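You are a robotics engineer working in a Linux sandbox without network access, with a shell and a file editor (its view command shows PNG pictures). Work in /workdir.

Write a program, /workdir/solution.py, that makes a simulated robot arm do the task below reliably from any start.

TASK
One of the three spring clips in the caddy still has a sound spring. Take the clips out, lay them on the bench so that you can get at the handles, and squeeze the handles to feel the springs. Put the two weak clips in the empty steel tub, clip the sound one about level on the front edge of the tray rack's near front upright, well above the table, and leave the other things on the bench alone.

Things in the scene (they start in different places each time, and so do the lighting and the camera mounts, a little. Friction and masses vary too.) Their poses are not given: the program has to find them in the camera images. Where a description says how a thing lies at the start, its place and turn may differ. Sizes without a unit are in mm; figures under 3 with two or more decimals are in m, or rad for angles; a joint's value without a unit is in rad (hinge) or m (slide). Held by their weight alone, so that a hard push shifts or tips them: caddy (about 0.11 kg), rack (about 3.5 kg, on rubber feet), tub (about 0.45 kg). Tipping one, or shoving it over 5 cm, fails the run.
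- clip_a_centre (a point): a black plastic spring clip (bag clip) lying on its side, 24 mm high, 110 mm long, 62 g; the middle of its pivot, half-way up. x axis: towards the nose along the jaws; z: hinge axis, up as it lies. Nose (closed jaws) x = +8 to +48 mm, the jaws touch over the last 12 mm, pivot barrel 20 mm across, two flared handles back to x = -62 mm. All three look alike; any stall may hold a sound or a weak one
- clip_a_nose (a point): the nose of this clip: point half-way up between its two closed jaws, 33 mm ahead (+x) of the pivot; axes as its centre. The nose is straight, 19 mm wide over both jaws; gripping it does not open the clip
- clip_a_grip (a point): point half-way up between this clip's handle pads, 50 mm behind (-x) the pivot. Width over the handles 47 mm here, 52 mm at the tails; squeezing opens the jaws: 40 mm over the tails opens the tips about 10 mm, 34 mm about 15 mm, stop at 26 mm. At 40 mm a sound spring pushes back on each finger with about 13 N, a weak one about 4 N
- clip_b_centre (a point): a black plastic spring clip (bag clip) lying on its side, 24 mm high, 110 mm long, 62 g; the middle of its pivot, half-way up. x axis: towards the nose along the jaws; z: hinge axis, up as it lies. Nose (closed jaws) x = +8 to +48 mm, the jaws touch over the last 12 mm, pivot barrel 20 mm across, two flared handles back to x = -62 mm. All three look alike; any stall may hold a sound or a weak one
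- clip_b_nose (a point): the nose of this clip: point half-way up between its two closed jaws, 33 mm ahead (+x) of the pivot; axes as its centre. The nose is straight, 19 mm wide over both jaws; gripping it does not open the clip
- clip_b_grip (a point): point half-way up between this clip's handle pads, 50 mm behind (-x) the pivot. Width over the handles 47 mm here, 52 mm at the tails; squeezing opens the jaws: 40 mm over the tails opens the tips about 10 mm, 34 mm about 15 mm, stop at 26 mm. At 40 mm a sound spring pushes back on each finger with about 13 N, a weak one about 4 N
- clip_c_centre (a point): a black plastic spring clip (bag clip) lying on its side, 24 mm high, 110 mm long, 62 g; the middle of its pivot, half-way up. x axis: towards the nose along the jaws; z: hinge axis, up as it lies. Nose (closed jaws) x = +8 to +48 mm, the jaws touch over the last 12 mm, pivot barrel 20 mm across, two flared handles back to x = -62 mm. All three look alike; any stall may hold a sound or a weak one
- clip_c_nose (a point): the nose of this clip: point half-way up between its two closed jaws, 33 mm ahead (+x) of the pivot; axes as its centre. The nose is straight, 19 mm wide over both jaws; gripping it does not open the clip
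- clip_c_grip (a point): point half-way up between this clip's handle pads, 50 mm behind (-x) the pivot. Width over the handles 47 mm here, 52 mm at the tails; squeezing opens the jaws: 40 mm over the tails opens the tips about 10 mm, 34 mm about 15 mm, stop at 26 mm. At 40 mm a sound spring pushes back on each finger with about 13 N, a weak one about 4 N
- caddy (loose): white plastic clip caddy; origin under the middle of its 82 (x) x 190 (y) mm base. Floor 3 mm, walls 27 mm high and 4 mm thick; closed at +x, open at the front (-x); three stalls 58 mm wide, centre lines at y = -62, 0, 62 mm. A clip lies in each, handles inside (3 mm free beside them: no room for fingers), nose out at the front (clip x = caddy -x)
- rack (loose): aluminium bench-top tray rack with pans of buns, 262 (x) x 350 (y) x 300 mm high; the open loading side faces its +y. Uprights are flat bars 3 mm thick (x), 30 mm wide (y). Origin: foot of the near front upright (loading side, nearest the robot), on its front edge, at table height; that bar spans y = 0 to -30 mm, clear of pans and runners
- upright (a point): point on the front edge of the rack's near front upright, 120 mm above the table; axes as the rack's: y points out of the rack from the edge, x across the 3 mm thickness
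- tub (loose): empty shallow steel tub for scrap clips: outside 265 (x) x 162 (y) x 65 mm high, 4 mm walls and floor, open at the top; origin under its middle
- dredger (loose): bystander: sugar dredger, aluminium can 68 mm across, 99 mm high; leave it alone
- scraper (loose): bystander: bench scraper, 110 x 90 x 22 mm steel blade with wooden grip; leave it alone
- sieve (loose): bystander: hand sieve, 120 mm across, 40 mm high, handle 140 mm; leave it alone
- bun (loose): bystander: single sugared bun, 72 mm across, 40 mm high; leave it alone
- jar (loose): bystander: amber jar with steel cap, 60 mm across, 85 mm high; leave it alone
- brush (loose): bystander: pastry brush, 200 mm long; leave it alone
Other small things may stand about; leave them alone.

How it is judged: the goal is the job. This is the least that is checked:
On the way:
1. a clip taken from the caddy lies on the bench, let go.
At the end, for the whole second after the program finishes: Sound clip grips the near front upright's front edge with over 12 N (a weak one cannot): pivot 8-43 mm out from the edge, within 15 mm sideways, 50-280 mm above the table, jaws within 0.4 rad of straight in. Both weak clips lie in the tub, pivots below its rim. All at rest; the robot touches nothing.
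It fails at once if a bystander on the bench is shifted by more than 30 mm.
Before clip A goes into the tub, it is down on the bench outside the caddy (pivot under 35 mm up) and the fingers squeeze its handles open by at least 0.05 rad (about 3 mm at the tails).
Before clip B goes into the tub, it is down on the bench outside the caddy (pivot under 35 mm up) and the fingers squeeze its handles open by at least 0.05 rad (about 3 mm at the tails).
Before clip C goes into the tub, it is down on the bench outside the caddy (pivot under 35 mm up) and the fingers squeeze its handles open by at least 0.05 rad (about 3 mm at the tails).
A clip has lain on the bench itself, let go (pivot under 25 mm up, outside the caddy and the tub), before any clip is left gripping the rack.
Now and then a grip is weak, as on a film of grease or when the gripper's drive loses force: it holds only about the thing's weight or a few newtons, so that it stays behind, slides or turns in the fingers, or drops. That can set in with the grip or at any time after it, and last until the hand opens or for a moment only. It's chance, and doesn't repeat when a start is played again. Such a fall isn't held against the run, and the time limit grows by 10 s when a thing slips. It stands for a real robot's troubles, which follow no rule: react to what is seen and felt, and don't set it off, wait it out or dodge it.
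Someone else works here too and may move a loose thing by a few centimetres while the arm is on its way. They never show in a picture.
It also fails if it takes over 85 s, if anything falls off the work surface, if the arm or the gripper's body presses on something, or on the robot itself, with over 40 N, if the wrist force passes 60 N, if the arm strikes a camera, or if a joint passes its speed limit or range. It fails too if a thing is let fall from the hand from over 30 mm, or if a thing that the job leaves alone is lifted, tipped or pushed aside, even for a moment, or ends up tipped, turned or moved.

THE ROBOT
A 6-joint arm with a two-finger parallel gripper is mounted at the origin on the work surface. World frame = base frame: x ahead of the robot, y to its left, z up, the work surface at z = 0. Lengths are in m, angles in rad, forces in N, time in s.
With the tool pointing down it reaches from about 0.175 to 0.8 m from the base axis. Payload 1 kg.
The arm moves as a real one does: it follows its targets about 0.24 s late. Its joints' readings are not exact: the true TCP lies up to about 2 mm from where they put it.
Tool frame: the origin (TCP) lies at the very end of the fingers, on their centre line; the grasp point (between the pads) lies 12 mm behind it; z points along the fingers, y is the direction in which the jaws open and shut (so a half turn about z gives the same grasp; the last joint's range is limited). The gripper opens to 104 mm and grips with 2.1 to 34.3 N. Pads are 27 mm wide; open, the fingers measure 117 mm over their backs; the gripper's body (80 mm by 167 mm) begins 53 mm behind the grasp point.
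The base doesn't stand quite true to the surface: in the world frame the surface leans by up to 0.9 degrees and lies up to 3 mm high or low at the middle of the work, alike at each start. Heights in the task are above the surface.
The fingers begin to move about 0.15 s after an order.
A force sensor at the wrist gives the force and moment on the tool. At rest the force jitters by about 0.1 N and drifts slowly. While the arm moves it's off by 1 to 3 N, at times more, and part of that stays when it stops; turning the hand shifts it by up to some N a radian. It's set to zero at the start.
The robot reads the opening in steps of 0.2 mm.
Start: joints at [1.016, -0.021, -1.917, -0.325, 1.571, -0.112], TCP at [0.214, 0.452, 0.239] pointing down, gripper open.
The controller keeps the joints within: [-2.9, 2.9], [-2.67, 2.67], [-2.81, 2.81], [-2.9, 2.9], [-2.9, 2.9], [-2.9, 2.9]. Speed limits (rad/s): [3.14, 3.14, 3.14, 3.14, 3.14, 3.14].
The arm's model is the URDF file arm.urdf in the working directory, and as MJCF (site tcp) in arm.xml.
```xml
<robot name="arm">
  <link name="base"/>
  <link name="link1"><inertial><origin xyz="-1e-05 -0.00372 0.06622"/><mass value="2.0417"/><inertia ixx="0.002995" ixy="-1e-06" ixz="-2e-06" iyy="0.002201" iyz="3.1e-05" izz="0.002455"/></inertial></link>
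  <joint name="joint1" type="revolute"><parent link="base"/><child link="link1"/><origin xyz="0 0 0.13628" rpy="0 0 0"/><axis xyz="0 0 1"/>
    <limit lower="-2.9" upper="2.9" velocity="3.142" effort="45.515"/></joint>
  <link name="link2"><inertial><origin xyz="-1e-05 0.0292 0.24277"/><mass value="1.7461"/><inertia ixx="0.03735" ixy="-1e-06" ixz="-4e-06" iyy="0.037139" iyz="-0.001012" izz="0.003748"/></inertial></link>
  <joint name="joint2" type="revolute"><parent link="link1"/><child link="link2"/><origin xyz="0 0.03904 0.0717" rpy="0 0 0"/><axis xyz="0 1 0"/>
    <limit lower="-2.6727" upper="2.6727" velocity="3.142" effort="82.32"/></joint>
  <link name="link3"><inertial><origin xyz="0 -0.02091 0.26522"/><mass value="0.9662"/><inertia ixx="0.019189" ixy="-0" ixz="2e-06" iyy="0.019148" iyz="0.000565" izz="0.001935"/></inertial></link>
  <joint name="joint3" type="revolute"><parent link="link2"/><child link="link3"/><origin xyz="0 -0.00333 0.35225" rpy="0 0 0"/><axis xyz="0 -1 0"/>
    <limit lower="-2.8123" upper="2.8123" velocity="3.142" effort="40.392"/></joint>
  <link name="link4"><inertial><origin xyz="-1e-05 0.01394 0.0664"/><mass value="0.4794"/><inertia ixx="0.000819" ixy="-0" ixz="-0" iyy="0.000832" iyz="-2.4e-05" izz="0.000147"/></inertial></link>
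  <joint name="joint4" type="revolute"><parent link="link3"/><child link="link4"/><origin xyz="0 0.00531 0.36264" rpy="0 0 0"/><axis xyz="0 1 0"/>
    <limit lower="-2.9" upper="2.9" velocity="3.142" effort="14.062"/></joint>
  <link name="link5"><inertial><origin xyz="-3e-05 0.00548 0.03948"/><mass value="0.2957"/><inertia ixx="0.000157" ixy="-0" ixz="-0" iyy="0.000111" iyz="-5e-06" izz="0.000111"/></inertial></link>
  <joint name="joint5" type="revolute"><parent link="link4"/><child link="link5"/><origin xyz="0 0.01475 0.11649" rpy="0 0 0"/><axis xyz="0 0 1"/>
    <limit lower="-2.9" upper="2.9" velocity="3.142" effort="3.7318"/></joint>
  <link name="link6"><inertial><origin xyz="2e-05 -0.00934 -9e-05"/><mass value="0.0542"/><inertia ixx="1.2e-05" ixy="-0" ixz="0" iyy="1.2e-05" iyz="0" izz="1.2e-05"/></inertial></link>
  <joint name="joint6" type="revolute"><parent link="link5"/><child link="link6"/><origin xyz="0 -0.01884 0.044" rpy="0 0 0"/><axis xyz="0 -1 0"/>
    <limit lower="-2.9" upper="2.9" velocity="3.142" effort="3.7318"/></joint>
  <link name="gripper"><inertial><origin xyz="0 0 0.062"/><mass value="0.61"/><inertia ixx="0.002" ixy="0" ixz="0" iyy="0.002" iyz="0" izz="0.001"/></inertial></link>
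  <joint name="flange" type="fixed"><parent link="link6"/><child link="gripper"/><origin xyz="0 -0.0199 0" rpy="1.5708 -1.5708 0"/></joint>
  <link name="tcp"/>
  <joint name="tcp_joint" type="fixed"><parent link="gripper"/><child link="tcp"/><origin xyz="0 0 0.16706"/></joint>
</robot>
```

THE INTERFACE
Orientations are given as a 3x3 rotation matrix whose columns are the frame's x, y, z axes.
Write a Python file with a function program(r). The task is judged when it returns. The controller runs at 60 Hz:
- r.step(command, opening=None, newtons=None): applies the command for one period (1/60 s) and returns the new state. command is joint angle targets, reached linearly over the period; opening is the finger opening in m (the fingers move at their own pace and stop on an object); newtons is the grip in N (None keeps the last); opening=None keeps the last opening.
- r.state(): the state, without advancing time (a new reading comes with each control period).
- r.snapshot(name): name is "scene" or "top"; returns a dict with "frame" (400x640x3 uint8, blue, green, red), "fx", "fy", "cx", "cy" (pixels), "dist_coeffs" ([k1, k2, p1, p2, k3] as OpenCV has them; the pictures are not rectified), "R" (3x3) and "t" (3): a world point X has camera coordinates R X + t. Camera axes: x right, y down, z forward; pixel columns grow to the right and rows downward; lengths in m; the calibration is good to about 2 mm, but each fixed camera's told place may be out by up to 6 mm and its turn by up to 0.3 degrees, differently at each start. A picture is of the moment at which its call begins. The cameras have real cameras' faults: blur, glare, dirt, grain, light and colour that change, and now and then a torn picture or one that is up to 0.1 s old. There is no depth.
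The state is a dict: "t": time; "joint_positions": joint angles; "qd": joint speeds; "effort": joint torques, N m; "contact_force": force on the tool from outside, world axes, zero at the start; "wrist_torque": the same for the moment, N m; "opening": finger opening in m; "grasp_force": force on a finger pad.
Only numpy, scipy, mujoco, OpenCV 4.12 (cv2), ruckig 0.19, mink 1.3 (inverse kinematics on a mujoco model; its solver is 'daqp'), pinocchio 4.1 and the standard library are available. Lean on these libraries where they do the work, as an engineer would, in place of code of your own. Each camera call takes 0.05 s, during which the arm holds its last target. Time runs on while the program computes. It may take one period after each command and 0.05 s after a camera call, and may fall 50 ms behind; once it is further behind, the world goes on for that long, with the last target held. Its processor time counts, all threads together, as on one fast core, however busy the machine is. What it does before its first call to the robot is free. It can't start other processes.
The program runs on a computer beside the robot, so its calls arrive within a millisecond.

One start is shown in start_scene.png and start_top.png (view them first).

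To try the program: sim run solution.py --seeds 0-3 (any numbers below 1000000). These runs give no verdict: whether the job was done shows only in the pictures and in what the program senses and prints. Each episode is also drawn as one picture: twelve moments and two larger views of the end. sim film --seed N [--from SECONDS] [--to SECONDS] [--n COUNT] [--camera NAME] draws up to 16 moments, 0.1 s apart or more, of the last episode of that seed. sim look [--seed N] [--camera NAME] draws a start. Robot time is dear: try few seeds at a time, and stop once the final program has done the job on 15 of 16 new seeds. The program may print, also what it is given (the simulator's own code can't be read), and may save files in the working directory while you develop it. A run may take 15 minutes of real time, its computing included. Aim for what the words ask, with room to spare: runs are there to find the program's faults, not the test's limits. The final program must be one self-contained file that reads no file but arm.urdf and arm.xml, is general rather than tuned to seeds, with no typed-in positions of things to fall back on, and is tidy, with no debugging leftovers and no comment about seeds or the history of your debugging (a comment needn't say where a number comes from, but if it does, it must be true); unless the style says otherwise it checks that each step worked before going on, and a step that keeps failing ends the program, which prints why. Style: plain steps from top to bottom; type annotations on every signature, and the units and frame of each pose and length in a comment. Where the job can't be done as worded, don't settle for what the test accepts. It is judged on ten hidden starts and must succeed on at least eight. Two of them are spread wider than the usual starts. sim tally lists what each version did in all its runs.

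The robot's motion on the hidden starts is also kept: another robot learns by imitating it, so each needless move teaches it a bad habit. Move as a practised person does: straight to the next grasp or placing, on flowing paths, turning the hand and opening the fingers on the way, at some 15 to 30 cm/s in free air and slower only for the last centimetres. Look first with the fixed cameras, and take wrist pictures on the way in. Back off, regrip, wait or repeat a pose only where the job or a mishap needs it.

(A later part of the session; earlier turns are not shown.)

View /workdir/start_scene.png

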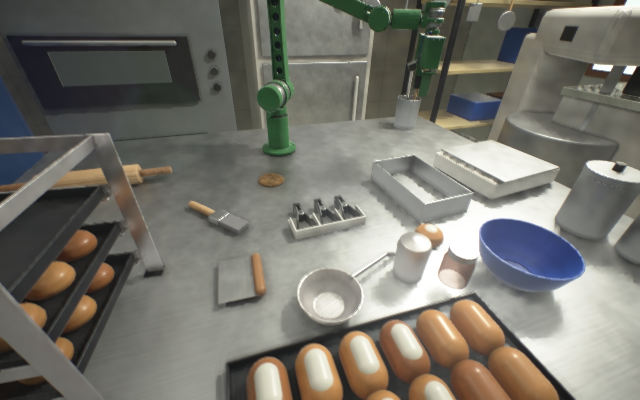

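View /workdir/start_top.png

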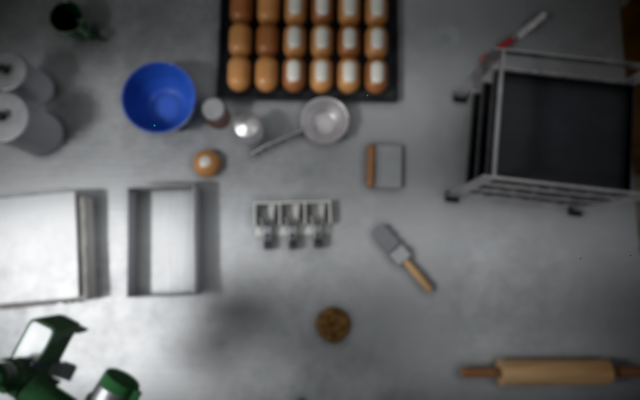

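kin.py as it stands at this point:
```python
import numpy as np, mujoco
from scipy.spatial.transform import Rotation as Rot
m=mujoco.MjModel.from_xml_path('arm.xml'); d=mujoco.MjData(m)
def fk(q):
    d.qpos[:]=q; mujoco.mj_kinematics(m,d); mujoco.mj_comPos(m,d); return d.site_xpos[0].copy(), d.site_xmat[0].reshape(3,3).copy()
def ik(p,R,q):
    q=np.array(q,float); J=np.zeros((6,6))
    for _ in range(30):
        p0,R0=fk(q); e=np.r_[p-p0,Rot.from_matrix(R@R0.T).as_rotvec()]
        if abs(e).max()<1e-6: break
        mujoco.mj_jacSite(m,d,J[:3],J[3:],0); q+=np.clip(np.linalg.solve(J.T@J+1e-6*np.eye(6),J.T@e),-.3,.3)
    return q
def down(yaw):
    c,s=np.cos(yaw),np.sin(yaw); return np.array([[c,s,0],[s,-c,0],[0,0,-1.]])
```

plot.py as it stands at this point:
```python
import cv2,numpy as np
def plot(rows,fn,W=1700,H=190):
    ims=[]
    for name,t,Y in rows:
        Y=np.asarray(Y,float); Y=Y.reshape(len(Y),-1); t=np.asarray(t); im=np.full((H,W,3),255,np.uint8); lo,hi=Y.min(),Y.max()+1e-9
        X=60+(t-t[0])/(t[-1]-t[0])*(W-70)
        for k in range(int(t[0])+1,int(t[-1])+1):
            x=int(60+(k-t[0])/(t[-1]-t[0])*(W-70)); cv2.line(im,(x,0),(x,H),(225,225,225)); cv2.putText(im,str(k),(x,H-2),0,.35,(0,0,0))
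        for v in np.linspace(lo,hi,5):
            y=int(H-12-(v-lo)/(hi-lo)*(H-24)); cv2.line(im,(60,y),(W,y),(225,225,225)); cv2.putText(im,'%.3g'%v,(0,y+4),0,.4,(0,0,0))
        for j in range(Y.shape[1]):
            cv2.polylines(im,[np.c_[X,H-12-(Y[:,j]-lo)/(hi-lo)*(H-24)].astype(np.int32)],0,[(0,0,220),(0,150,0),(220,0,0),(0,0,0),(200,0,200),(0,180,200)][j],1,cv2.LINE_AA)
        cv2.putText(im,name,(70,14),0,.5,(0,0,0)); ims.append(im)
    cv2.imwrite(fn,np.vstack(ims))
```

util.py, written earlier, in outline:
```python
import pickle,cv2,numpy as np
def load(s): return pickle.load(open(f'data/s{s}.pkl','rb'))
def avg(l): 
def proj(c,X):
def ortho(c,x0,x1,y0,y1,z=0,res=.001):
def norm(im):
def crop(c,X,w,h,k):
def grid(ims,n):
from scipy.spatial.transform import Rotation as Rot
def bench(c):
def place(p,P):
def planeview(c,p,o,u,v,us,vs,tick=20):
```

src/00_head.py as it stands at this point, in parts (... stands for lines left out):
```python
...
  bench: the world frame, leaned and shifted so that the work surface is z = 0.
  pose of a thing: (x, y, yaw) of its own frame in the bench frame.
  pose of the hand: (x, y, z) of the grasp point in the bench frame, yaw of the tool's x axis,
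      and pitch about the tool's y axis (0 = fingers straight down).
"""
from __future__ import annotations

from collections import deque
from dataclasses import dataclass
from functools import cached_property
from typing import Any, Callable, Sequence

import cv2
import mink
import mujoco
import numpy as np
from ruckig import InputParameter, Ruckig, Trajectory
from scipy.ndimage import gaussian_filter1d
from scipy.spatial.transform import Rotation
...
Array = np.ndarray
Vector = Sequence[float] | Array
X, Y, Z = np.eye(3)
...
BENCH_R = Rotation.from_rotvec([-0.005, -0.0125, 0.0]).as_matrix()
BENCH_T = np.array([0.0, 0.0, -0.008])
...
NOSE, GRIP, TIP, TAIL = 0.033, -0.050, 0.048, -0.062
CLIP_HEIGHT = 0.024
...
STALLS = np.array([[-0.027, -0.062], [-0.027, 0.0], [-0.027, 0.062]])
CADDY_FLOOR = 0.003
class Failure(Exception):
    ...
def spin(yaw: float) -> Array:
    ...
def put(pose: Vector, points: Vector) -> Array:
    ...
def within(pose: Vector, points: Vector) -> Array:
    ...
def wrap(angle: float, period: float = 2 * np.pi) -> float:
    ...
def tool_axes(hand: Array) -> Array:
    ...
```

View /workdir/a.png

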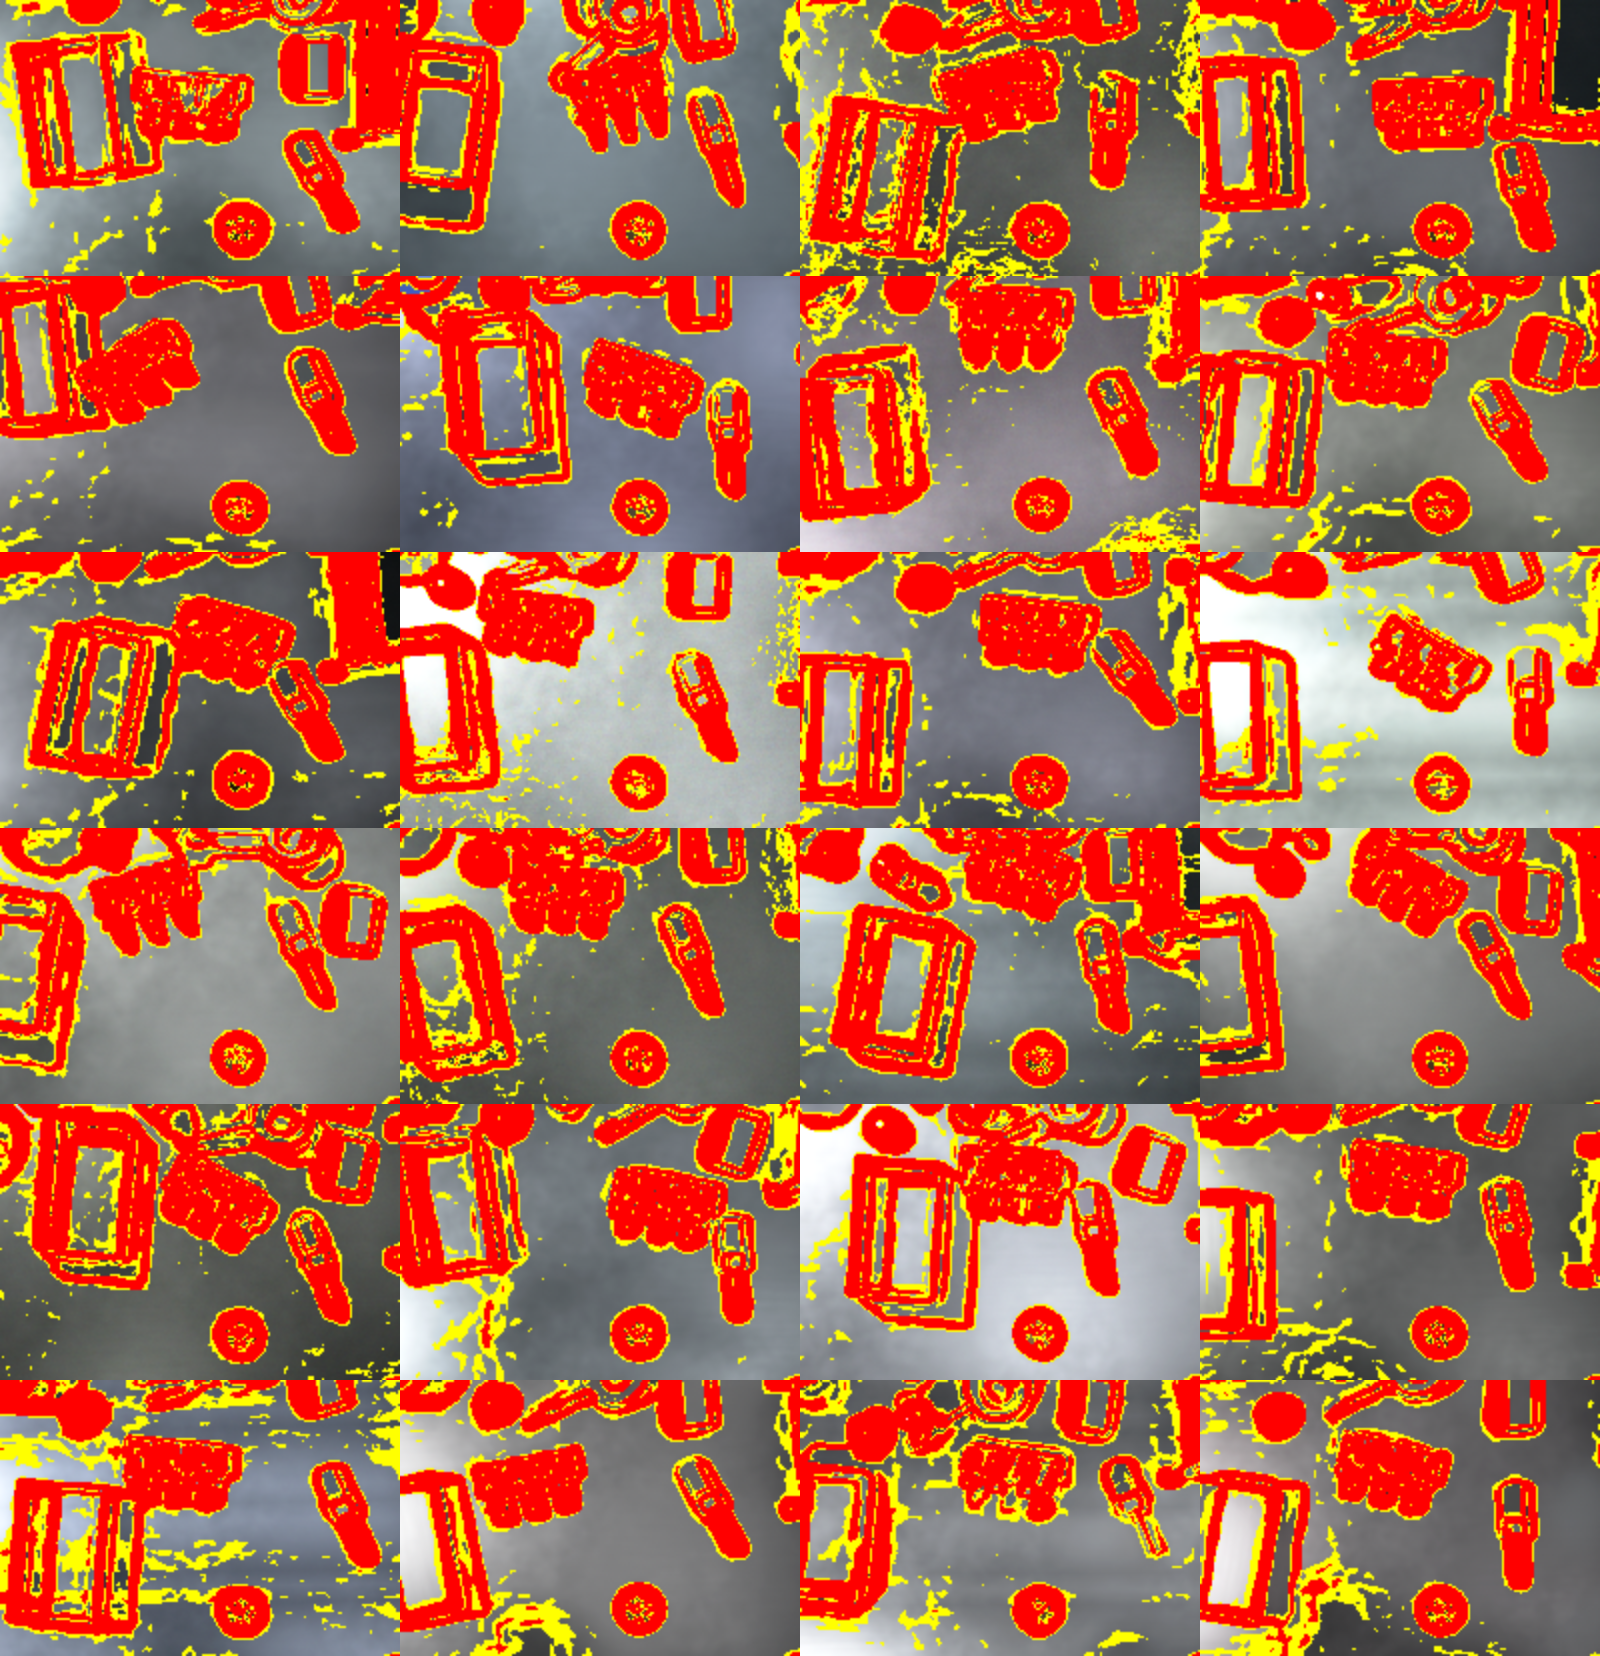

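```bash
cd /workdir; cat > src/20_arm.py <<'E'
# ------------------------------------------------------------------------------------------------
# Moving
# ------------------------------------------------------------------------------------------------
PERIOD = 1 / 60
LAG = 0.3  # the arm has all but caught up with a target that stopped this long ago [s]
SPEED, ACCELERATION, JERK = 0.28, 0.8, 5.0  # along a path [m/s, m/s^2, m/s^3]
METRIC = np.array([1, 1, 1, 0.13, 0.2])  # path length [m] per unit of each entry of a hand pose
PAD_DEPTH = 0.012  # from the grasp point to the finger tips [m]
FIRM = 32.0  # grip [N]


def lengths(path: Array) -> Array:
    """Distance along a path of hand poses [m]."""
    return np.r_[0, np.cumsum(np.linalg.norm(np.diff(path, axis=0) * METRIC, axis=1))]


def rounded(corners: Sequence[Array], count: int = 200) -> Array:
    """Evenly spaced hand poses along a polyline with rounded corners."""
    points = [corners[0]] + [b for a, b in zip(corners, corners[1:]) if np.linalg.norm((b - a) * METRIC) > 1e-6]
    legs = np.diff(lengths(np.array(points)))
    u = np.linspace(0, 1, 16)[:, None]
    pieces = [points[:1]]
    for i in range(1, len(points) - 1):
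        a, b = (points[i] + (points[j] - points[i]) * min(0.5, 0.07 / leg)
                for j, leg in ((i - 1, legs[i - 1]), (i + 1, legs[i])))
        pieces.append((1 - u) ** 2 * a + 2 * u * (1 - u) * points[i] + u ** 2 * b)
    path = np.vstack(pieces + [points[-1:]])
    s = lengths(path)
    return np.stack([np.interp(np.linspace(0, s[-1], count), s, column) for column in path.T], 1)


def speed_profile(distance: float, start: float, end: float, limit: float) -> Trajectory:
    """Jerk-limited travel over `distance` [m] between two speeds, below `limit` [m/s]."""
    wish, profile = InputParameter(1), Trajectory(1)
    wish.current_position, wish.target_position = [0.0], [distance]
    wish.current_velocity, wish.target_velocity = [start], [end]
    wish.max_velocity, wish.max_acceleration, wish.max_jerk = [limit], [ACCELERATION], [JERK]
    Ruckig(1).calculate(wish, profile)
    return profile


class Arm:
    """The arm and its fingers, commanded by hand poses in the bench frame."""

    def __init__(self, robot: Any) -> None:
        model = mujoco.MjModel.from_xml_path("arm.xml")
        self.planned, self.measured = mink.Configuration(model), mink.Configuration(model)
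        self.task = mink.FrameTask("tcp", "site", position_cost=1.0, orientation_cost=0.5)
        self.limits = [mink.ConfigurationLimit(model)]
        self.robot = robot
        self.state = robot.state()
        self.planned.update(self.state["joint_positions"])
        self.hand = self.actual()  # the commanded hand pose
        self.speed = 0.0  # along the path [m/s]
        self.trim = np.zeros(5)  # small correction of the goal, blended in while a path is followed
        self.opening, self.newtons = self.state["opening"], FIRM  # orders to the fingers
        self.history = deque([self.state], maxlen=60)

    @property
    def time(self) -> float:
        return self.state["t"]

    def tool(self) -> tuple[Array, Array]:
        """Measured grasp point [m] and tool axes, bench frame."""
        self.measured.update(self.state["joint_positions"])
        tcp = self.measured.get_transform_frame_to_world("tcp", "site")
        axes = BENCH_R.T @ tcp.rotation().as_matrix()
        return (tcp.translation() - BENCH_T) @ BENCH_R - PAD_DEPTH * axes[:, 2], axes

    def actual(self) -> Array:
        """Measured hand pose."""
        point, axes = self.tool()
        return np.r_[point, np.arctan2(axes[1, 0], axes[0, 0]), np.arcsin(axes[2, 0])]

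    def felt(self, key: str, count: int = 3) -> Any:
        """Mean of the last `count` readings of one entry of the state."""
        return np.mean([state[key] for state in list(self.history)[-count:]], 0)

    def tick(self) -> None:
        """Send the commanded hand pose and the orders to the fingers for one period."""
        axes = tool_axes(self.hand)
        tcp = BENCH_R @ (self.hand[:3] + PAD_DEPTH * axes[:, 2]) + BENCH_T
        self.task.set_target(mink.SE3.from_rotation_and_translation(mink.SO3.from_matrix(BENCH_R @ axes), tcp))
        for _ in range(2):
            velocity = mink.solve_ik(self.planned, [self.task], PERIOD, "daqp", damping=1e-6, limits=self.limits)
            self.planned.integrate_inplace(velocity, PERIOD)
        self.state = self.robot.step(self.planned.q, self.opening, self.newtons)
        self.history.append(self.state)

    def wait(self, seconds: float) -> None:
        """Hold the commanded pose."""
        self.speed, end = 0.0, self.time + seconds
        while self.time < end - 1e-6:
            self.tick()

    def follow(self, path: Array, creep: float = 0.0, creep_speed: float = 0.04) -> Iterator[float]:
        """Run along a path, its last `creep` [m] at `creep_speed`; yields the distance left each period."""
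        s = lengths(path)
        quick = s[-1] - creep if s[-1] > creep + 0.005 else 0.0
        join = creep_speed if creep and quick else 0.0
        first = speed_profile(quick, min(self.speed, 0.6 * np.sqrt(ACCELERATION * quick)), join, SPEED)
        second = speed_profile(s[-1] - quick, join, 0.0, creep_speed)
        self.trim, blended = np.zeros(5), np.zeros(5)
        clock, before = 0.0, self.time
        while clock < first.duration + second.duration or np.abs((self.trim - blended) * METRIC).max() > 3e-4:
            clock += min(self.robot.state()["t"] + PERIOD - before, 5 * PERIOD)
            before = self.robot.state()["t"] + PERIOD
            if clock < first.duration:
                (done,), (self.speed,), _ = first.at_time(clock)
            else:
                (done,), (self.speed,), _ = second.at_time(min(clock - first.duration, second.duration))
                done += quick
            blended += 0.15 * (self.trim - blended)
            self.hand = np.array([np.interp(done, s, column) for column in path.T]) + blended
            self.tick()
            yield s[-1] - done

    def move(self, *corners: Array) -> None:
        """Run through some hand poses, unwatched."""
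        for _ in self.follow(rounded([self.hand, *corners])):
            pass

    def halt(self) -> None:
        """Stop where the hand really is, rather than where its target has got to."""
        actual = self.actual()
        actual[3] = self.hand[3] + wrap(actual[3] - self.hand[3])
        self.hand, self.speed = actual, 0.0


E
sed -i 's/from typing import Any, Callable, Sequence/from typing import Any, Callable, Iterator, Sequence/' src/00_head.py
cat > src/30_world.py <<'E'
# ------------------------------------------------------------------------------------------------
# What is where
# ------------------------------------------------------------------------------------------------
@dataclass
class Thing:
    """A caddy, tub or rack."""
    name: str
    marks: Array
    boxes: Array  # its bulk: rows of (low corner, high corner) [m], own frame
    pose: Array | None = None
    quality: float = 0.0  # how well the marks agreed at the first look (0 to 1)


def ring(x0: float, x1: float, y: float, z: float) -> Array:
    """Points [m] round the rectangle x0..x1, -y..y at height z, all given in mm."""
    xs, ys = np.linspace(x0, x1, int((x1 - x0) / 9) + 2), np.linspace(-y, y, int(y / 8) + 2)
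    return np.array([(a, b, z) for a in xs for b in (-y, y)] + [(a, b, z) for a in (x0, x1) for b in ys]) / 1000


# Outlines [m]: the hand's body and the box on its side, from the grasp point along the tool's axes;
# and a clip in its own frame, from half-way up.
BODY = np.vstack([ring(-24, 24, 84, z) for z in (-75, -160)] + [ring(-20, 20, 62, -53), ring(-57, -24, 22, -56)])
CLIP_OUTLINE = np.array([(x, s * y, z) for x, y in ((48, 20), (24, 14), (0, 10), (-30, 18), (-62, 26))
                         for s in (-1, 1) for z in (-12, 12)]) / 1000
CLIP_BOX = np.array([[(TAIL, -0.026, 0), (TIP, 0.026, CLIP_HEIGHT)]])


def gap(points: Array, pose: Vector, boxes: Array) -> Array:
    """Distance [m] from points in the bench frame to the nearest of a thing's boxes."""
    local = within(pose, points)
    outside = [np.maximum(np.maximum(low - local, local - high), 0) for low, high in boxes]
    return np.sqrt(np.min([np.einsum("...i,...i", d, d) for d in outside], 0))


def swept(hands: Array, points: Array) -> Array:
    """Points [m] that move with the hand (tool axes, from the grasp point), for each hand pose."""
    return hands[:, None, :3] + points @ tool_axes(hands).transpose(0, 2, 1)


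class World:
    """The cameras, and what they have shown so far."""

    def __init__(self, arm: Arm) -> None:
        self.arm = arm
        self.caddy = Thing("caddy", caddy_marks(), np.array([[(-76, -95, 0), (41, 95, 28)]]) / 1000)
        self.tub = Thing("tub", tub_marks(), np.array([[(-133, -81, 0), (133, 81, 65)]]) / 1000)
        self.rack = Thing("rack", rack_marks(), np.array([
            [(-2, -350, 0), (2, 0, 300)], [(257, -350, 0), (261, 0, 300)],
            [(0, -350, 0), (259, -33, 220)], [(0, -350, 275), (259, -19, 300)]]) / 1000)
        self.things = [self.caddy, self.tub, self.rack]
        self.cameras: list[Camera] = []
        self.sightings: list[tuple[Array, list[Matches]]] = []
        self.anchors: list[Matches] = []
        self.first_views: list[View] = []

    def look(self, camera: Camera) -> View:
        return View(camera, self.arm.robot.snapshot(camera.name)["frame"])

    def survey(self) -> None:
        """Find the caddy, the tub and the rack, and make the two cameras agree on them."""
        shots = [[self.arm.robot.snapshot(name) for name in ("top", "scene")] for _ in range(3)]
        self.cameras = [Camera(name, shot) for name, shot in zip(("top", "scene"), shots[0])]
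        top, scene = self.first_views = [
            View(camera, np.sort([pair[i]["frame"] for pair in shots], 0)[1]) for i, camera in enumerate(self.cameras)]
        # Each thing is sought all over its side of the arm's reach: centre, span, step (m, m, rad).
        regions = [((0.52, 0.0, 0), (0.22, 0.32, 0.96), (0.005, 0.005, 0.06)),
                   ((0.44, 0.28, 0), (0.26, 0.26, 0.7), (0.006, 0.006, 0.05)),
                   ((0.47, -0.34, 0), (0.26, 0.28, 0.6), (0.006, 0.006, 0.04))]
        self.sightings = []
        for thing, region in zip(self.things, regions):
            options = []
            for guess in search([top], thing.marks, *region, count=3):
                above, a = fit([top], thing.marks, guess)
                guess, = search([scene], thing.marks, above, (0.027, 0.021, 0.04), (0.003, 0.003, 0.02))
                beside, b = fit([scene], thing.marks, guess)
                options.append((a + b, above, beside))
            _, above, beside = max(options, key=lambda option: option[0])
            self.sightings.append((above, [top.match(thing.marks, above, 2), scene.match(thing.marks, beside, 2)]))
        poses = calibrate(self.cameras, self.sightings, [])
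        self.sightings = [(pose, [view.match(thing.marks, pose, 2) for view in (top, scene)])
                          for thing, pose in zip(self.things, poses)]
        for thing, pose in zip(self.things, calibrate(self.cameras, self.sightings, [])):
            thing.pose, thing.quality = fit([top, scene], thing.marks, pose)
            if thing.quality < 0.3:
                raise Failure(f"cannot find the {thing.name}")
        self.clutter = self.map_clutter(top)

    def map_clutter(self, top: View) -> Array:
        """Grid of the bench (rows along x, columns along y): True where anything shows an outline."""
        smooth = cv2.GaussianBlur(np.log(top.frame.astype(np.float32) + 25), (0, 0), 1.3)
        edges = np.hypot(cv2.Sobel(smooth, -1, 1, 0), cv2.Sobel(smooth, -1, 0, 1)).max(2) / 8
        pixels = top.camera.project(GRID).astype(np.float32)
        clutter = cv2.remap(edges, pixels, None, cv2.INTER_LINEAR, borderValue=1.0) > 0.022
        return cv2.morphologyEx(clutter.astype(np.uint8), cv2.MORPH_OPEN, np.ones((2, 2), np.uint8)) > 0

    def track(self, thing: Thing, views: Sequence[View]) -> None:
        """Update a thing's pose from fresh pictures, in case someone has moved it."""
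        pose, quality = fit(views, thing.marks, thing.pose)
        if quality < 0.75 * thing.quality:
            guess, = search(views, thing.marks, thing.pose, (0.064, 0.064, 0.36), (0.004, 0.004, 0.04))
            moved, better = fit(views, thing.marks, guess)
            if better > quality + 0.15 * thing.quality:
                pose, quality = moved, better
        print(f"  t={self.arm.time:.2f} track {thing.name} {np.round(1000*(pose-thing.pose),1)} q {quality:.2f}/{thing.quality:.2f}") #DEV
        if quality > 0.65 * thing.quality:
            thing.pose = pose


CELL = 0.004  # [m]
GRID = np.stack(np.meshgrid(np.arange(0.12, 0.75, CELL), np.arange(-0.45, 0.45, CELL), [0.005], indexing="ij"), -1)[:, :, 0]


E
cat > src/40_task.py <<'E'
# ------------------------------------------------------------------------------------------------
# The job
# ------------------------------------------------------------------------------------------------
HANG_HEIGHT, HANG_OUT = 0.135, 0.025
INNER_REACH = 0.3
UP = np.array([0, 0, 1.0, 0, 0])


class Slip(Exception):
    pass


def hand_at(clip: Vector, along: float, z: float, near_yaw: float, pitch: float = 0.0) -> Array:
    yaw = near_yaw + wrap(clip[2] + np.pi - near_yaw)
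    return np.r_[put(clip, [along, 0, z]), yaw, pitch]


class Job:
    def __init__(self, robot: Any) -> None:
        self.arm = Arm(robot)
        self.world = World(self.arm)
        self.load = np.zeros((0, 3))

    def clearance(self, hands: Array, things: Sequence[Thing]) -> Array:
        half = 500 * self.arm.opening + 8
        points = swept(hands, np.vstack([BODY, ring(-14, 14, half, 12), self.load]))
        return np.min([gap(points, t.pose, t.boxes).min(1) for t in things], 0)

    def route(self, goal: Array, leave: Array, arrive: Array) -> Array:
        start, things = self.arm.hand, self.world.things
        away = np.r_[spin(self.world.rack.pose[2]) @ Y, 0, 0]
        best, best_room = None, -1
        for rise, out, back in sorted(itertools.product((0, 0.03, 0.06), (0, 0.04, 0.09), (0, 0.04, 0.09)), key=sum):
            a, b = start + leave + rise * UP, goal + arrive
            b[2] = max(b[2], min(a[2], b[2] + rise))
            path = rounded([start, a, a + out * away, b + back * away, b, goal])
            s = lengths(path)
            middle = path[(s > np.linalg.norm(leave)) & (s < s[-1] - np.linalg.norm(arrive))]
            if len(middle) == 0:
                return path
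            room = self.clearance(middle[::max(1, len(middle) // 20)], things).min()
            if room > best_room + 0.002:
                best, best_room = path, room
            if room > 0.014:
                break
        print(f"  route {rise} {out} {back} room {best_room:.3f}") #DEV
        return best

    def reach(self, aim: Callable[[], Array], leave: Array, arrive: Array, thing: Thing | None, creep: float = 0.0) -> None:
        arm, world = self.arm, self.world
        while True:
            goal = aim()
            due, n = arm.time + 0.3, 0
            for left in arm.follow(self.route(goal, leave, arrive), creep):
                if thing and arm.time > due and left > 0.002:
                    views = [world.look(c) for c in world.cameras[::-1]]
                    world.track(thing, views)
                    due = arm.time + 0.5
                    change = aim() - goal
                    if np.linalg.norm(change * METRIC) > 0.008:
                        leave = UP * max(0, goal[2] + arrive[2] - arm.hand[2]) * (left < 0.08)
                        break
                    arm.trim = change
            else:
                return

    def nose_pitch(self, hand: Array) -> float:
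        pitches = np.array([0, 0.15, -0.15, 0.3, -0.3, 0.45, -0.45, 0.6, -0.6])
        hands = np.tile(hand, (len(pitches), 1))
        hands[:, 4] = pitches
        return pitches[np.argmax(np.minimum(self.clearance(hands, [self.world.rack]), 0.014))]

    def free_spot(self) -> Array:
        world, hand = self.world, self.arm.hand
        blocked = world.clutter.copy()
        for thing in world.things:
            blocked |= gap(GRID, thing.pose, thing.boxes) < 0.004
        room = cv2.distanceTransform((~blocked).astype(np.uint8), cv2.DIST_L2, 3) * CELL
        centres = GRID[::2, ::2].reshape(-1, 3)
        centres = centres[(room[::2, ::2].ravel() > 0.025) & (within(world.caddy.pose, centres)[:, 0] < -0.07)]
        outline = np.array([(x, s * y, 0) for x, y in ((50, 12), (45, 46), (10, 46), (-25, 46), (-64, 46), (-64, 0), (-7, 15)) for s in (-1, 1)]) / 1000
        options = []
        for yaw in np.arange(-0.3, 1.9, 0.26):
            points = centres[:, None] + outline @ spin(yaw + np.pi).T
            cells = np.clip(np.round((points[..., :2] - GRID[0, 0, :2]) / CELL).astype(int), 0, np.subtract(room.shape, 1))
            free = room[cells[..., 0], cells[..., 1]].min(1)
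            nose, grip = (centres + spin(yaw + np.pi) @ [x, 0, 0] for x in (NOSE, GRIP))
            cost = (np.linalg.norm(nose[:, :2] - hand[:2], axis=1) + 0.4 * np.linalg.norm(grip[:, :2] - world.tub.pose[:2], axis=1)
                    + 0.03 * (abs(yaw - hand[3]) + abs(np.pi / 2 - yaw)) + 5 * np.maximum(0.03 - free, 0))
            cost[(free < 0.004) | (np.minimum(np.hypot(*nose[:, :2].T), np.hypot(*grip[:, :2].T)) < INNER_REACH)] = np.inf
            options += [(cost[i], np.r_[centres[i, :2], yaw + np.pi], free[i]) for i in np.argsort(cost)[:5] if cost[i] < np.inf]
        for _, spot, free in sorted(options, key=lambda o: o[0]):
            hands = np.array([hand_at(spot, NOSE, 0.016, hand[3], hand[4]), hand_at(spot, GRIP, 0.016, hand[3])])
            if self.clearance(hands, [world.rack]).min() > 0.025:
                print("  spot", spot.round(3), free) #DEV
                return spot
        raise Failure("no free spot on the bench")

    def hold(self, clip_z: float, along: float) -> None:
        hand = self.arm.hand
        self.load = ((CLIP_OUTLINE - [along, 0, 0]) @ spin(hand[3] + np.pi).T + [0, 0, clip_z + 0.012 - hand[2]]) @ tool_axes(hand)

    def ramp(self, opening: float, rate: float) -> None:
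        arm = self.arm
        while abs(arm.opening - opening) > 1e-6:
            arm.opening += np.clip(opening - arm.opening, -rate * PERIOD, rate * PERIOD)
            arm.tick()

    def run(self) -> None:
        arm, world = self.arm, self.world
        world.survey()
        print("survey", arm.robot.state()["t"], [(t.pose.round(3), round(t.quality, 2)) for t in world.things])
        scrapped, leave = 0, 0 * UP
        for stall in STALLS:
            clip = lambda: np.r_[put(world.caddy.pose, [*stall, 0])[:2], world.caddy.pose[2] + np.pi]
            arm.opening = 0.052
            pitch = self.nose_pitch(hand_at(clip(), NOSE, 0.018, 0))
            z = max(0.018, 0.005 + 0.012 * np.cos(pitch) + 0.0135 * abs(np.sin(pitch)))
            self.reach(lambda: hand_at(clip(), NOSE, z, 0, pitch), leave, 0.06 * UP, world.caddy)
            arm.wait(0.1)
            self.ramp(0.0, 0.15)
            arm.wait(0.25)
            print(f"t={arm.time:.2f} nose", pitch, arm.state["opening"], arm.state["grasp_force"])
            self.hold(CADDY_FLOOR, NOSE)
            spot = self.free_spot()
            self.reach(lambda: hand_at(spot, NOSE, z - 0.002, 0.8, pitch), 0.055 * UP, 0.045 * UP, None)
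            arm.wait(0.2)
            print(f"t={arm.time:.2f} laid", arm.state["opening"], arm.state["grasp_force"])
            self.load = np.zeros((0, 3))
            arm.opening = 0.074
            arm.wait(0.1)
            arm.move(hand_at(spot, GRIP, 0.016, 0.8))
            arm.wait(0.05)
            arm.opening = 0.058
            self.ramp(0.015, 0.05)
            arm.wait(0.3)
            force = np.median([s["grasp_force"] for s in arm.history if 0.036 < s["opening"] < 0.044])
            print(f"t={arm.time:.2f} squeezed", force, arm.state["opening"], arm.state["grasp_force"])
            views = [world.look(c) for c in world.cameras]
            self.hold(0.0, GRIP)
            if force < 8:
                x = (0.055, -0.055)[scrapped]
                scrapped += 1
                aim = lambda: hand_at(np.r_[put(world.tub.pose, [x, -0.007, 0])[:2], world.tub.pose[2] - np.pi / 2], GRIP, 0.022, 1.5)
                self.reach(aim, 0.07 * UP, 0.105 * UP, world.tub)
                arm.wait(0.15)
                print(f"t={arm.time:.2f} tub", arm.state["opening"], arm.state["grasp_force"])
                self.ramp(0.066, 0.2)
                arm.wait(0.1)
                leave = 0.1 * UP
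            else:
                aim = lambda: hand_at(np.r_[put(world.rack.pose, [0, HANG_OUT, 0])[:2], world.rack.pose[2] - np.pi / 2], GRIP, HANG_HEIGHT + 0.004, 1.5)
                out = np.r_[spin(world.rack.pose[2]) @ Y, 0, 0]
                self.reach(aim, 0.05 * UP, 0.08 * out, world.rack, 0.03)
                arm.wait(0.25)
                print(f"t={arm.time:.2f} rack", arm.state["opening"], arm.state["grasp_force"])
                views = [world.look(c) for c in world.cameras]
                self.ramp(0.06, 0.04)
                arm.opening = 0.074
                arm.wait(0.25)
                leave = 0.04 * out
            self.load = np.zeros((0, 3))
        arm.move(arm.hand + leave)
        arm.wait(0.3)
        views = [world.look(c) for c in world.cameras]


def program(r: Any) -> None:
    Job(r).run()
E
sed -i 's/^from collections import deque/import itertools\nfrom collections import deque/' src/00_head.py
cat > harness.txt <<'E'


_program = program
def program(r):
    import pickle, traceback, time
    class P:
        steps=[]; shots=[]
        def state(self): return r.state()
        def step(self,q,o=None,n=None):
            o,n=FAULT(self,o,n)
            s=r.step(q,o,n); self.steps.append((np.array(q),o,n,s)); return s
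        def snapshot(self,name):
            s=r.state(); d=r.snapshot(name); self.shots.append((name,s,d)); return d
    p=P()
    try: _program(p)
    except Exception: print(traceback.format_exc())
    pickle.dump((p.steps,p.shots),open('logs/last_%s.pkl'%TAG,'wb'))
def FAULT(p,o,n): return o,n
E
cat > go.sh <<'E'
#!/bin/bash
# usage: go.sh seed... ; one harnessed run per seed, four at a time
one(){ s=$1; (cat src/*.py harness.txt; echo "TAG='$s'"; [ -n "$FAULT" ] && cat $FAULT) > logs/dev_$s.py; sim run logs/dev_$s.py --seeds $s > logs/out_$s.txt 2>&1; }
export -f one
printf '%s\n' "$@" | xargs -P ${PAR:-3} -I{} bash -c 'one {}'
for s in "$@"; do cat logs/out_$s.txt; done
E
chmod +x go.sh; time ./go.sh 10
```

```text
seed 10: ran (35.86 s, 0.33 s of it while the program computed)
  peaks (forces smoothed over 0.04 s; joint_speed as a share of its limit): {'wrist_N': 2.4, 'joint_speed': 0.6}
  printed:
    survey 0.55 [(array([ 0.556, -0.06 , -0.109]), np.float64(0.79)), (array([ 0.351,  0.344, -0.075]), np.float64(0.53)), (array([ 0.404, -0.365,  0.08 ]), np.float64(0.66))]
      route 0 0 0 room 0.036
      t=0.57 track caddy [-0.  -0.   0.8] q 0.79/0.79
      t=1.08 track caddy [-0.   0.  -0.6] q 0.79/0.79
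      t=1.60 track caddy [-0. -0.  1.] q 0.79/0.79
      t=2.12 track caddy [ 0.   0.  -0.8] q 0.79/0.79
      t=2.63 track caddy [ 0.  -0.  -0.5] q 0.79/0.79
      t=3.15 track caddy [-0.  -0.   0.3] q 0.80/0.79
    t=4.47 nose 0.0 0.0184 31.904239654541016
      spot [ 0.4   -0.026  4.662] 0.030054402
      route 0 0 0 room 0.021
    t=6.28 laid 0.0184 31.898651719093323
    t=8.43 squeezed 2.577181870929053 0.02553 31.924516784582302
      route 0 0 0 room 0.031
      t=8.75 track tub [-0.   0.   0.7] q 0.53/0.53
      t=9.27 track tub [-0.   0.  -0.7] q 0.52/0.53
      t=9.78 track tub [-0.2  0.1  0.5] q 0.52/0.53
      t=10.30 track tub [-0.5  0.1 -0.5] q 0.49/0.53
    t=11.03 tub 0.02553 31.925380178316516
      route 0 0 0 room 0.029
      t=11.72 track caddy [0.1 0.6 3.4] q 0.73/0.79
      t=12.23 track caddy [-0.  -0.   0.3] q 0.73/0.79
      t=12.75 track caddy [ 0.  -0.   0.3] q 0.73/0.79
      t=13.27 track caddy [ 0.  -0.   0.3] q 0.73/0.79
      t=13.78 track caddy [-0.   0.  -1.1] q 0.73/0.79
    t=14.98 nose 0.0 0.01863 31.835294365882874
      spot [0.4   0.022 4.662] 0.034380004
      route 0 0 0 room 0.022
    t=16.80 laid 0.01863 31.827982664108276
    t=18.95 squeezed 10.791257368839524 0.02599 31.913120872364402
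      route 0 0 0 room 0.066
      t=19.27 track rack [-0.  -0.   0.1] q 0.66/0.66
      t=19.78 track rack [ 0.   0.  -0.2] q 0.65/0.66
      t=20.30 track rack [-0.  -0.1  0.4] q 0.66/0.66
      t=20.82 track rack [-0.1 -0.2  0.7] q 0.66/0.66
      t=21.33 track rack [ 0.1  0.1 -0.2] q 0.65/0.66
    t=22.07 rack 0.02599 31.912878931138273
      route 0 0 0 room 0.033
      t=23.87 track caddy [0.  0.5 1.5] q 0.67/0.79
      t=24.38 track caddy [ 0.   0.  -0.1] q 0.67/0.79
      t=24.90 track caddy [-0.  -0.  -0.6] q 0.68/0.79
      t=25.42 track caddy [-0.  -0.1  0.9] q 0.69/0.79
    t=26.50 nose 0.0 0.0184 31.884959936141968
      spot [0.408 0.078 4.662] 0.0317116
      route 0 0 0 room 0.022
    t=28.32 laid 0.0184 31.882476210594177
    t=30.47 squeezed 2.570928907725829 0.02553 31.911034480033493
      route 0 0 0 room 0.024
      t=30.78 track tub [ 0.6 -0.2 -0.9] q 0.52/0.53
      t=31.30 track tub [-0.1 -0.  -1.1] q 0.50/0.53
      t=31.82 track tub [-0.  -0.1  1. ] q 0.51/0.53
      t=32.33 track tub [0.2 0.1 3.4] q 0.48/0.53
    t=32.82 tub 0.02553 31.913211019489438
seed 10 drawn, picture: /workdir/pics/film_28_10.png
1 run

real	1m13.970s
user	0m0.029s
sys	0m0.022s
```

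View /workdir/pics/film_28_10.png

```bash
cd /workdir; cat > pl.py <<'E'
import sys,pickle; from kin import *; from plot import plot; from util import BR,Bt
def get(tag):
    steps,shots=pickle.load(open(f'logs/last_{tag}.pkl','rb')); g=lambda k:np.array([l[3][k] for l in steps])
    return steps,shots,g
if __name__=='__main__':
    steps,shots,g=get(sys.argv[1]); t=g('t'); a,b=(float(sys.argv[2]),float(sys.argv[3])) if len(sys.argv)>2 else (0,999); k=(t>=a)&(t<=b)
    P=(np.array([fk(q)[0] for q in g('joint_positions')])-Bt)@BR; V=np.r_[0,np.linalg.norm(np.diff(P,axis=0),axis=1)/np.diff(t)]
    o=np.array([l[1] for l in steps],float)
    plot([(n,t[k],y[k]) for n,y in [('xy',P[:,:2]),('z',P[:,2]),('v',V),('q',g('joint_positions')),('F',g('contact_force')),('T',g('wrist_torque')),('open',np.c_[g('opening'),o]),('gf',g('grasp_force'))]],'a.png',H=170)
E
python pl.py 10; python -c "
from pl import *
steps,shots,g=get(10); t=g('t')
for a,b in ((7.2,8.4),(17.7,18.9),(22.2,23.6)):
    k=(t>a)&(t<b); print([(round(1000*o,1),round(f,1)) for o,f in zip(g('opening')[k].tolist(),g('grasp_force')[k].tolist())][::2])
"
```

View /workdir/a.png

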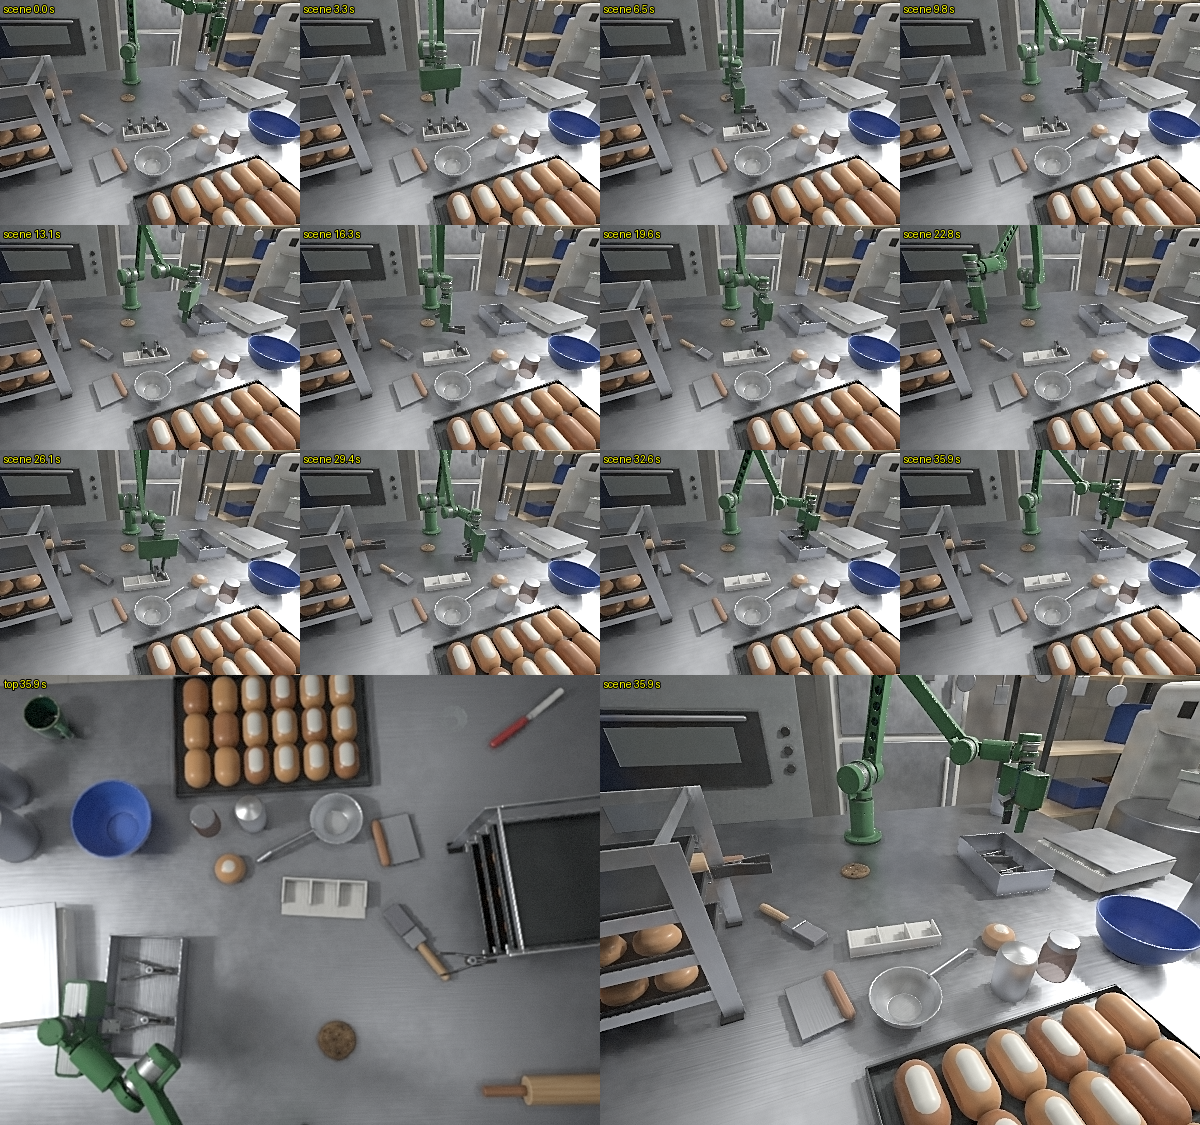

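```text
[(74.1, 0.0), (74.1, 0.0), (74.1, 0.0), (74.1, 0.0), (74.1, 0.0), (74.1, 0.0), (74.1, 0.0), (70.8, 0.0), (64.2, 0.0), (58.9, 0.0), (55.2, 0.0), (52.7, 0.0), (50.4, 1.9), (48.5, 2.0), (46.9, 2.2), (45.1, 2.3), (43.5, 2.4), (41.6, 2.5), (40.0, 2.6), (38.4, 2.7), (36.8, 2.8), (35.0, 2.9), (33.3, 3.0), (31.7, 3.7), (30.1, 3.9), (28.5, 4.6), (26.7, 5.1), (25.5, 32.1), (25.5, 31.9), (25.5, 31.9), (25.5, 31.9), (25.5, 31.9), (25.5, 31.9), (25.5, 31.9), (25.5, 31.9), (25.5, 31.9)]
[(74.1, 0.0), (74.1, 0.0), (74.1, 0.0), (74.1, 0.0), (74.1, 0.0), (74.1, 0.0), (74.1, 0.0), (72.9, 0.0), (67.9, 0.0), (61.2, 0.0), (56.8, 0.0), (53.8, 0.0), (51.5, 3.8), (49.7, 8.1), (47.8, 8.6), (46.0, 9.1), (44.4, 9.5), (42.8, 10.0), (40.9, 10.4), (39.3, 10.9), (37.7, 11.4), (36.1, 11.8), (34.5, 12.4), (32.7, 13.3), (31.1, 15.5), (29.4, 16.4), (27.8, 18.9), (26.2, 20.6), (26.0, 31.9), (26.0, 31.9), (26.0, 31.9), (26.0, 31.9), (26.0, 31.9), (26.0, 31.9), (26.0, 31.9), (26.0, 31.9)]
[(26.0, 31.9), (26.0, 31.9), (26.0, 31.9), (26.0, 31.9), (26.0, 31.9), (26.0, 31.9), (26.0, 31.9), (26.0, 31.9), (26.0, 31.9), (26.0, 31.9), (26.0, 31.9), (26.0, 27.3), (26.7, 20.1), (27.6, 19.3), (28.8, 17.2), (29.9, 16.0), (31.3, 15.3), (32.4, 13.6), (33.8, 12.5), (35.0, 12.0), (36.3, 11.6), (37.7, 11.2), (39.1, 10.9), (40.2, 10.5), (41.6, 10.2), (43.0, 9.7), (44.4, 9.4), (45.5, 8.8), (46.9, 8.3), (48.3, 5.1), (49.5, 0.1), (50.8, 0.0), (52.2, 0.0), (53.4, 0.0), (54.7, 0.0), (56.1, 0.0), (57.5, 0.0), (58.6, 0.0), (62.6, 0.0), (68.1, 0.0), (71.1, 0.0), (72.5, 0.0)]
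```

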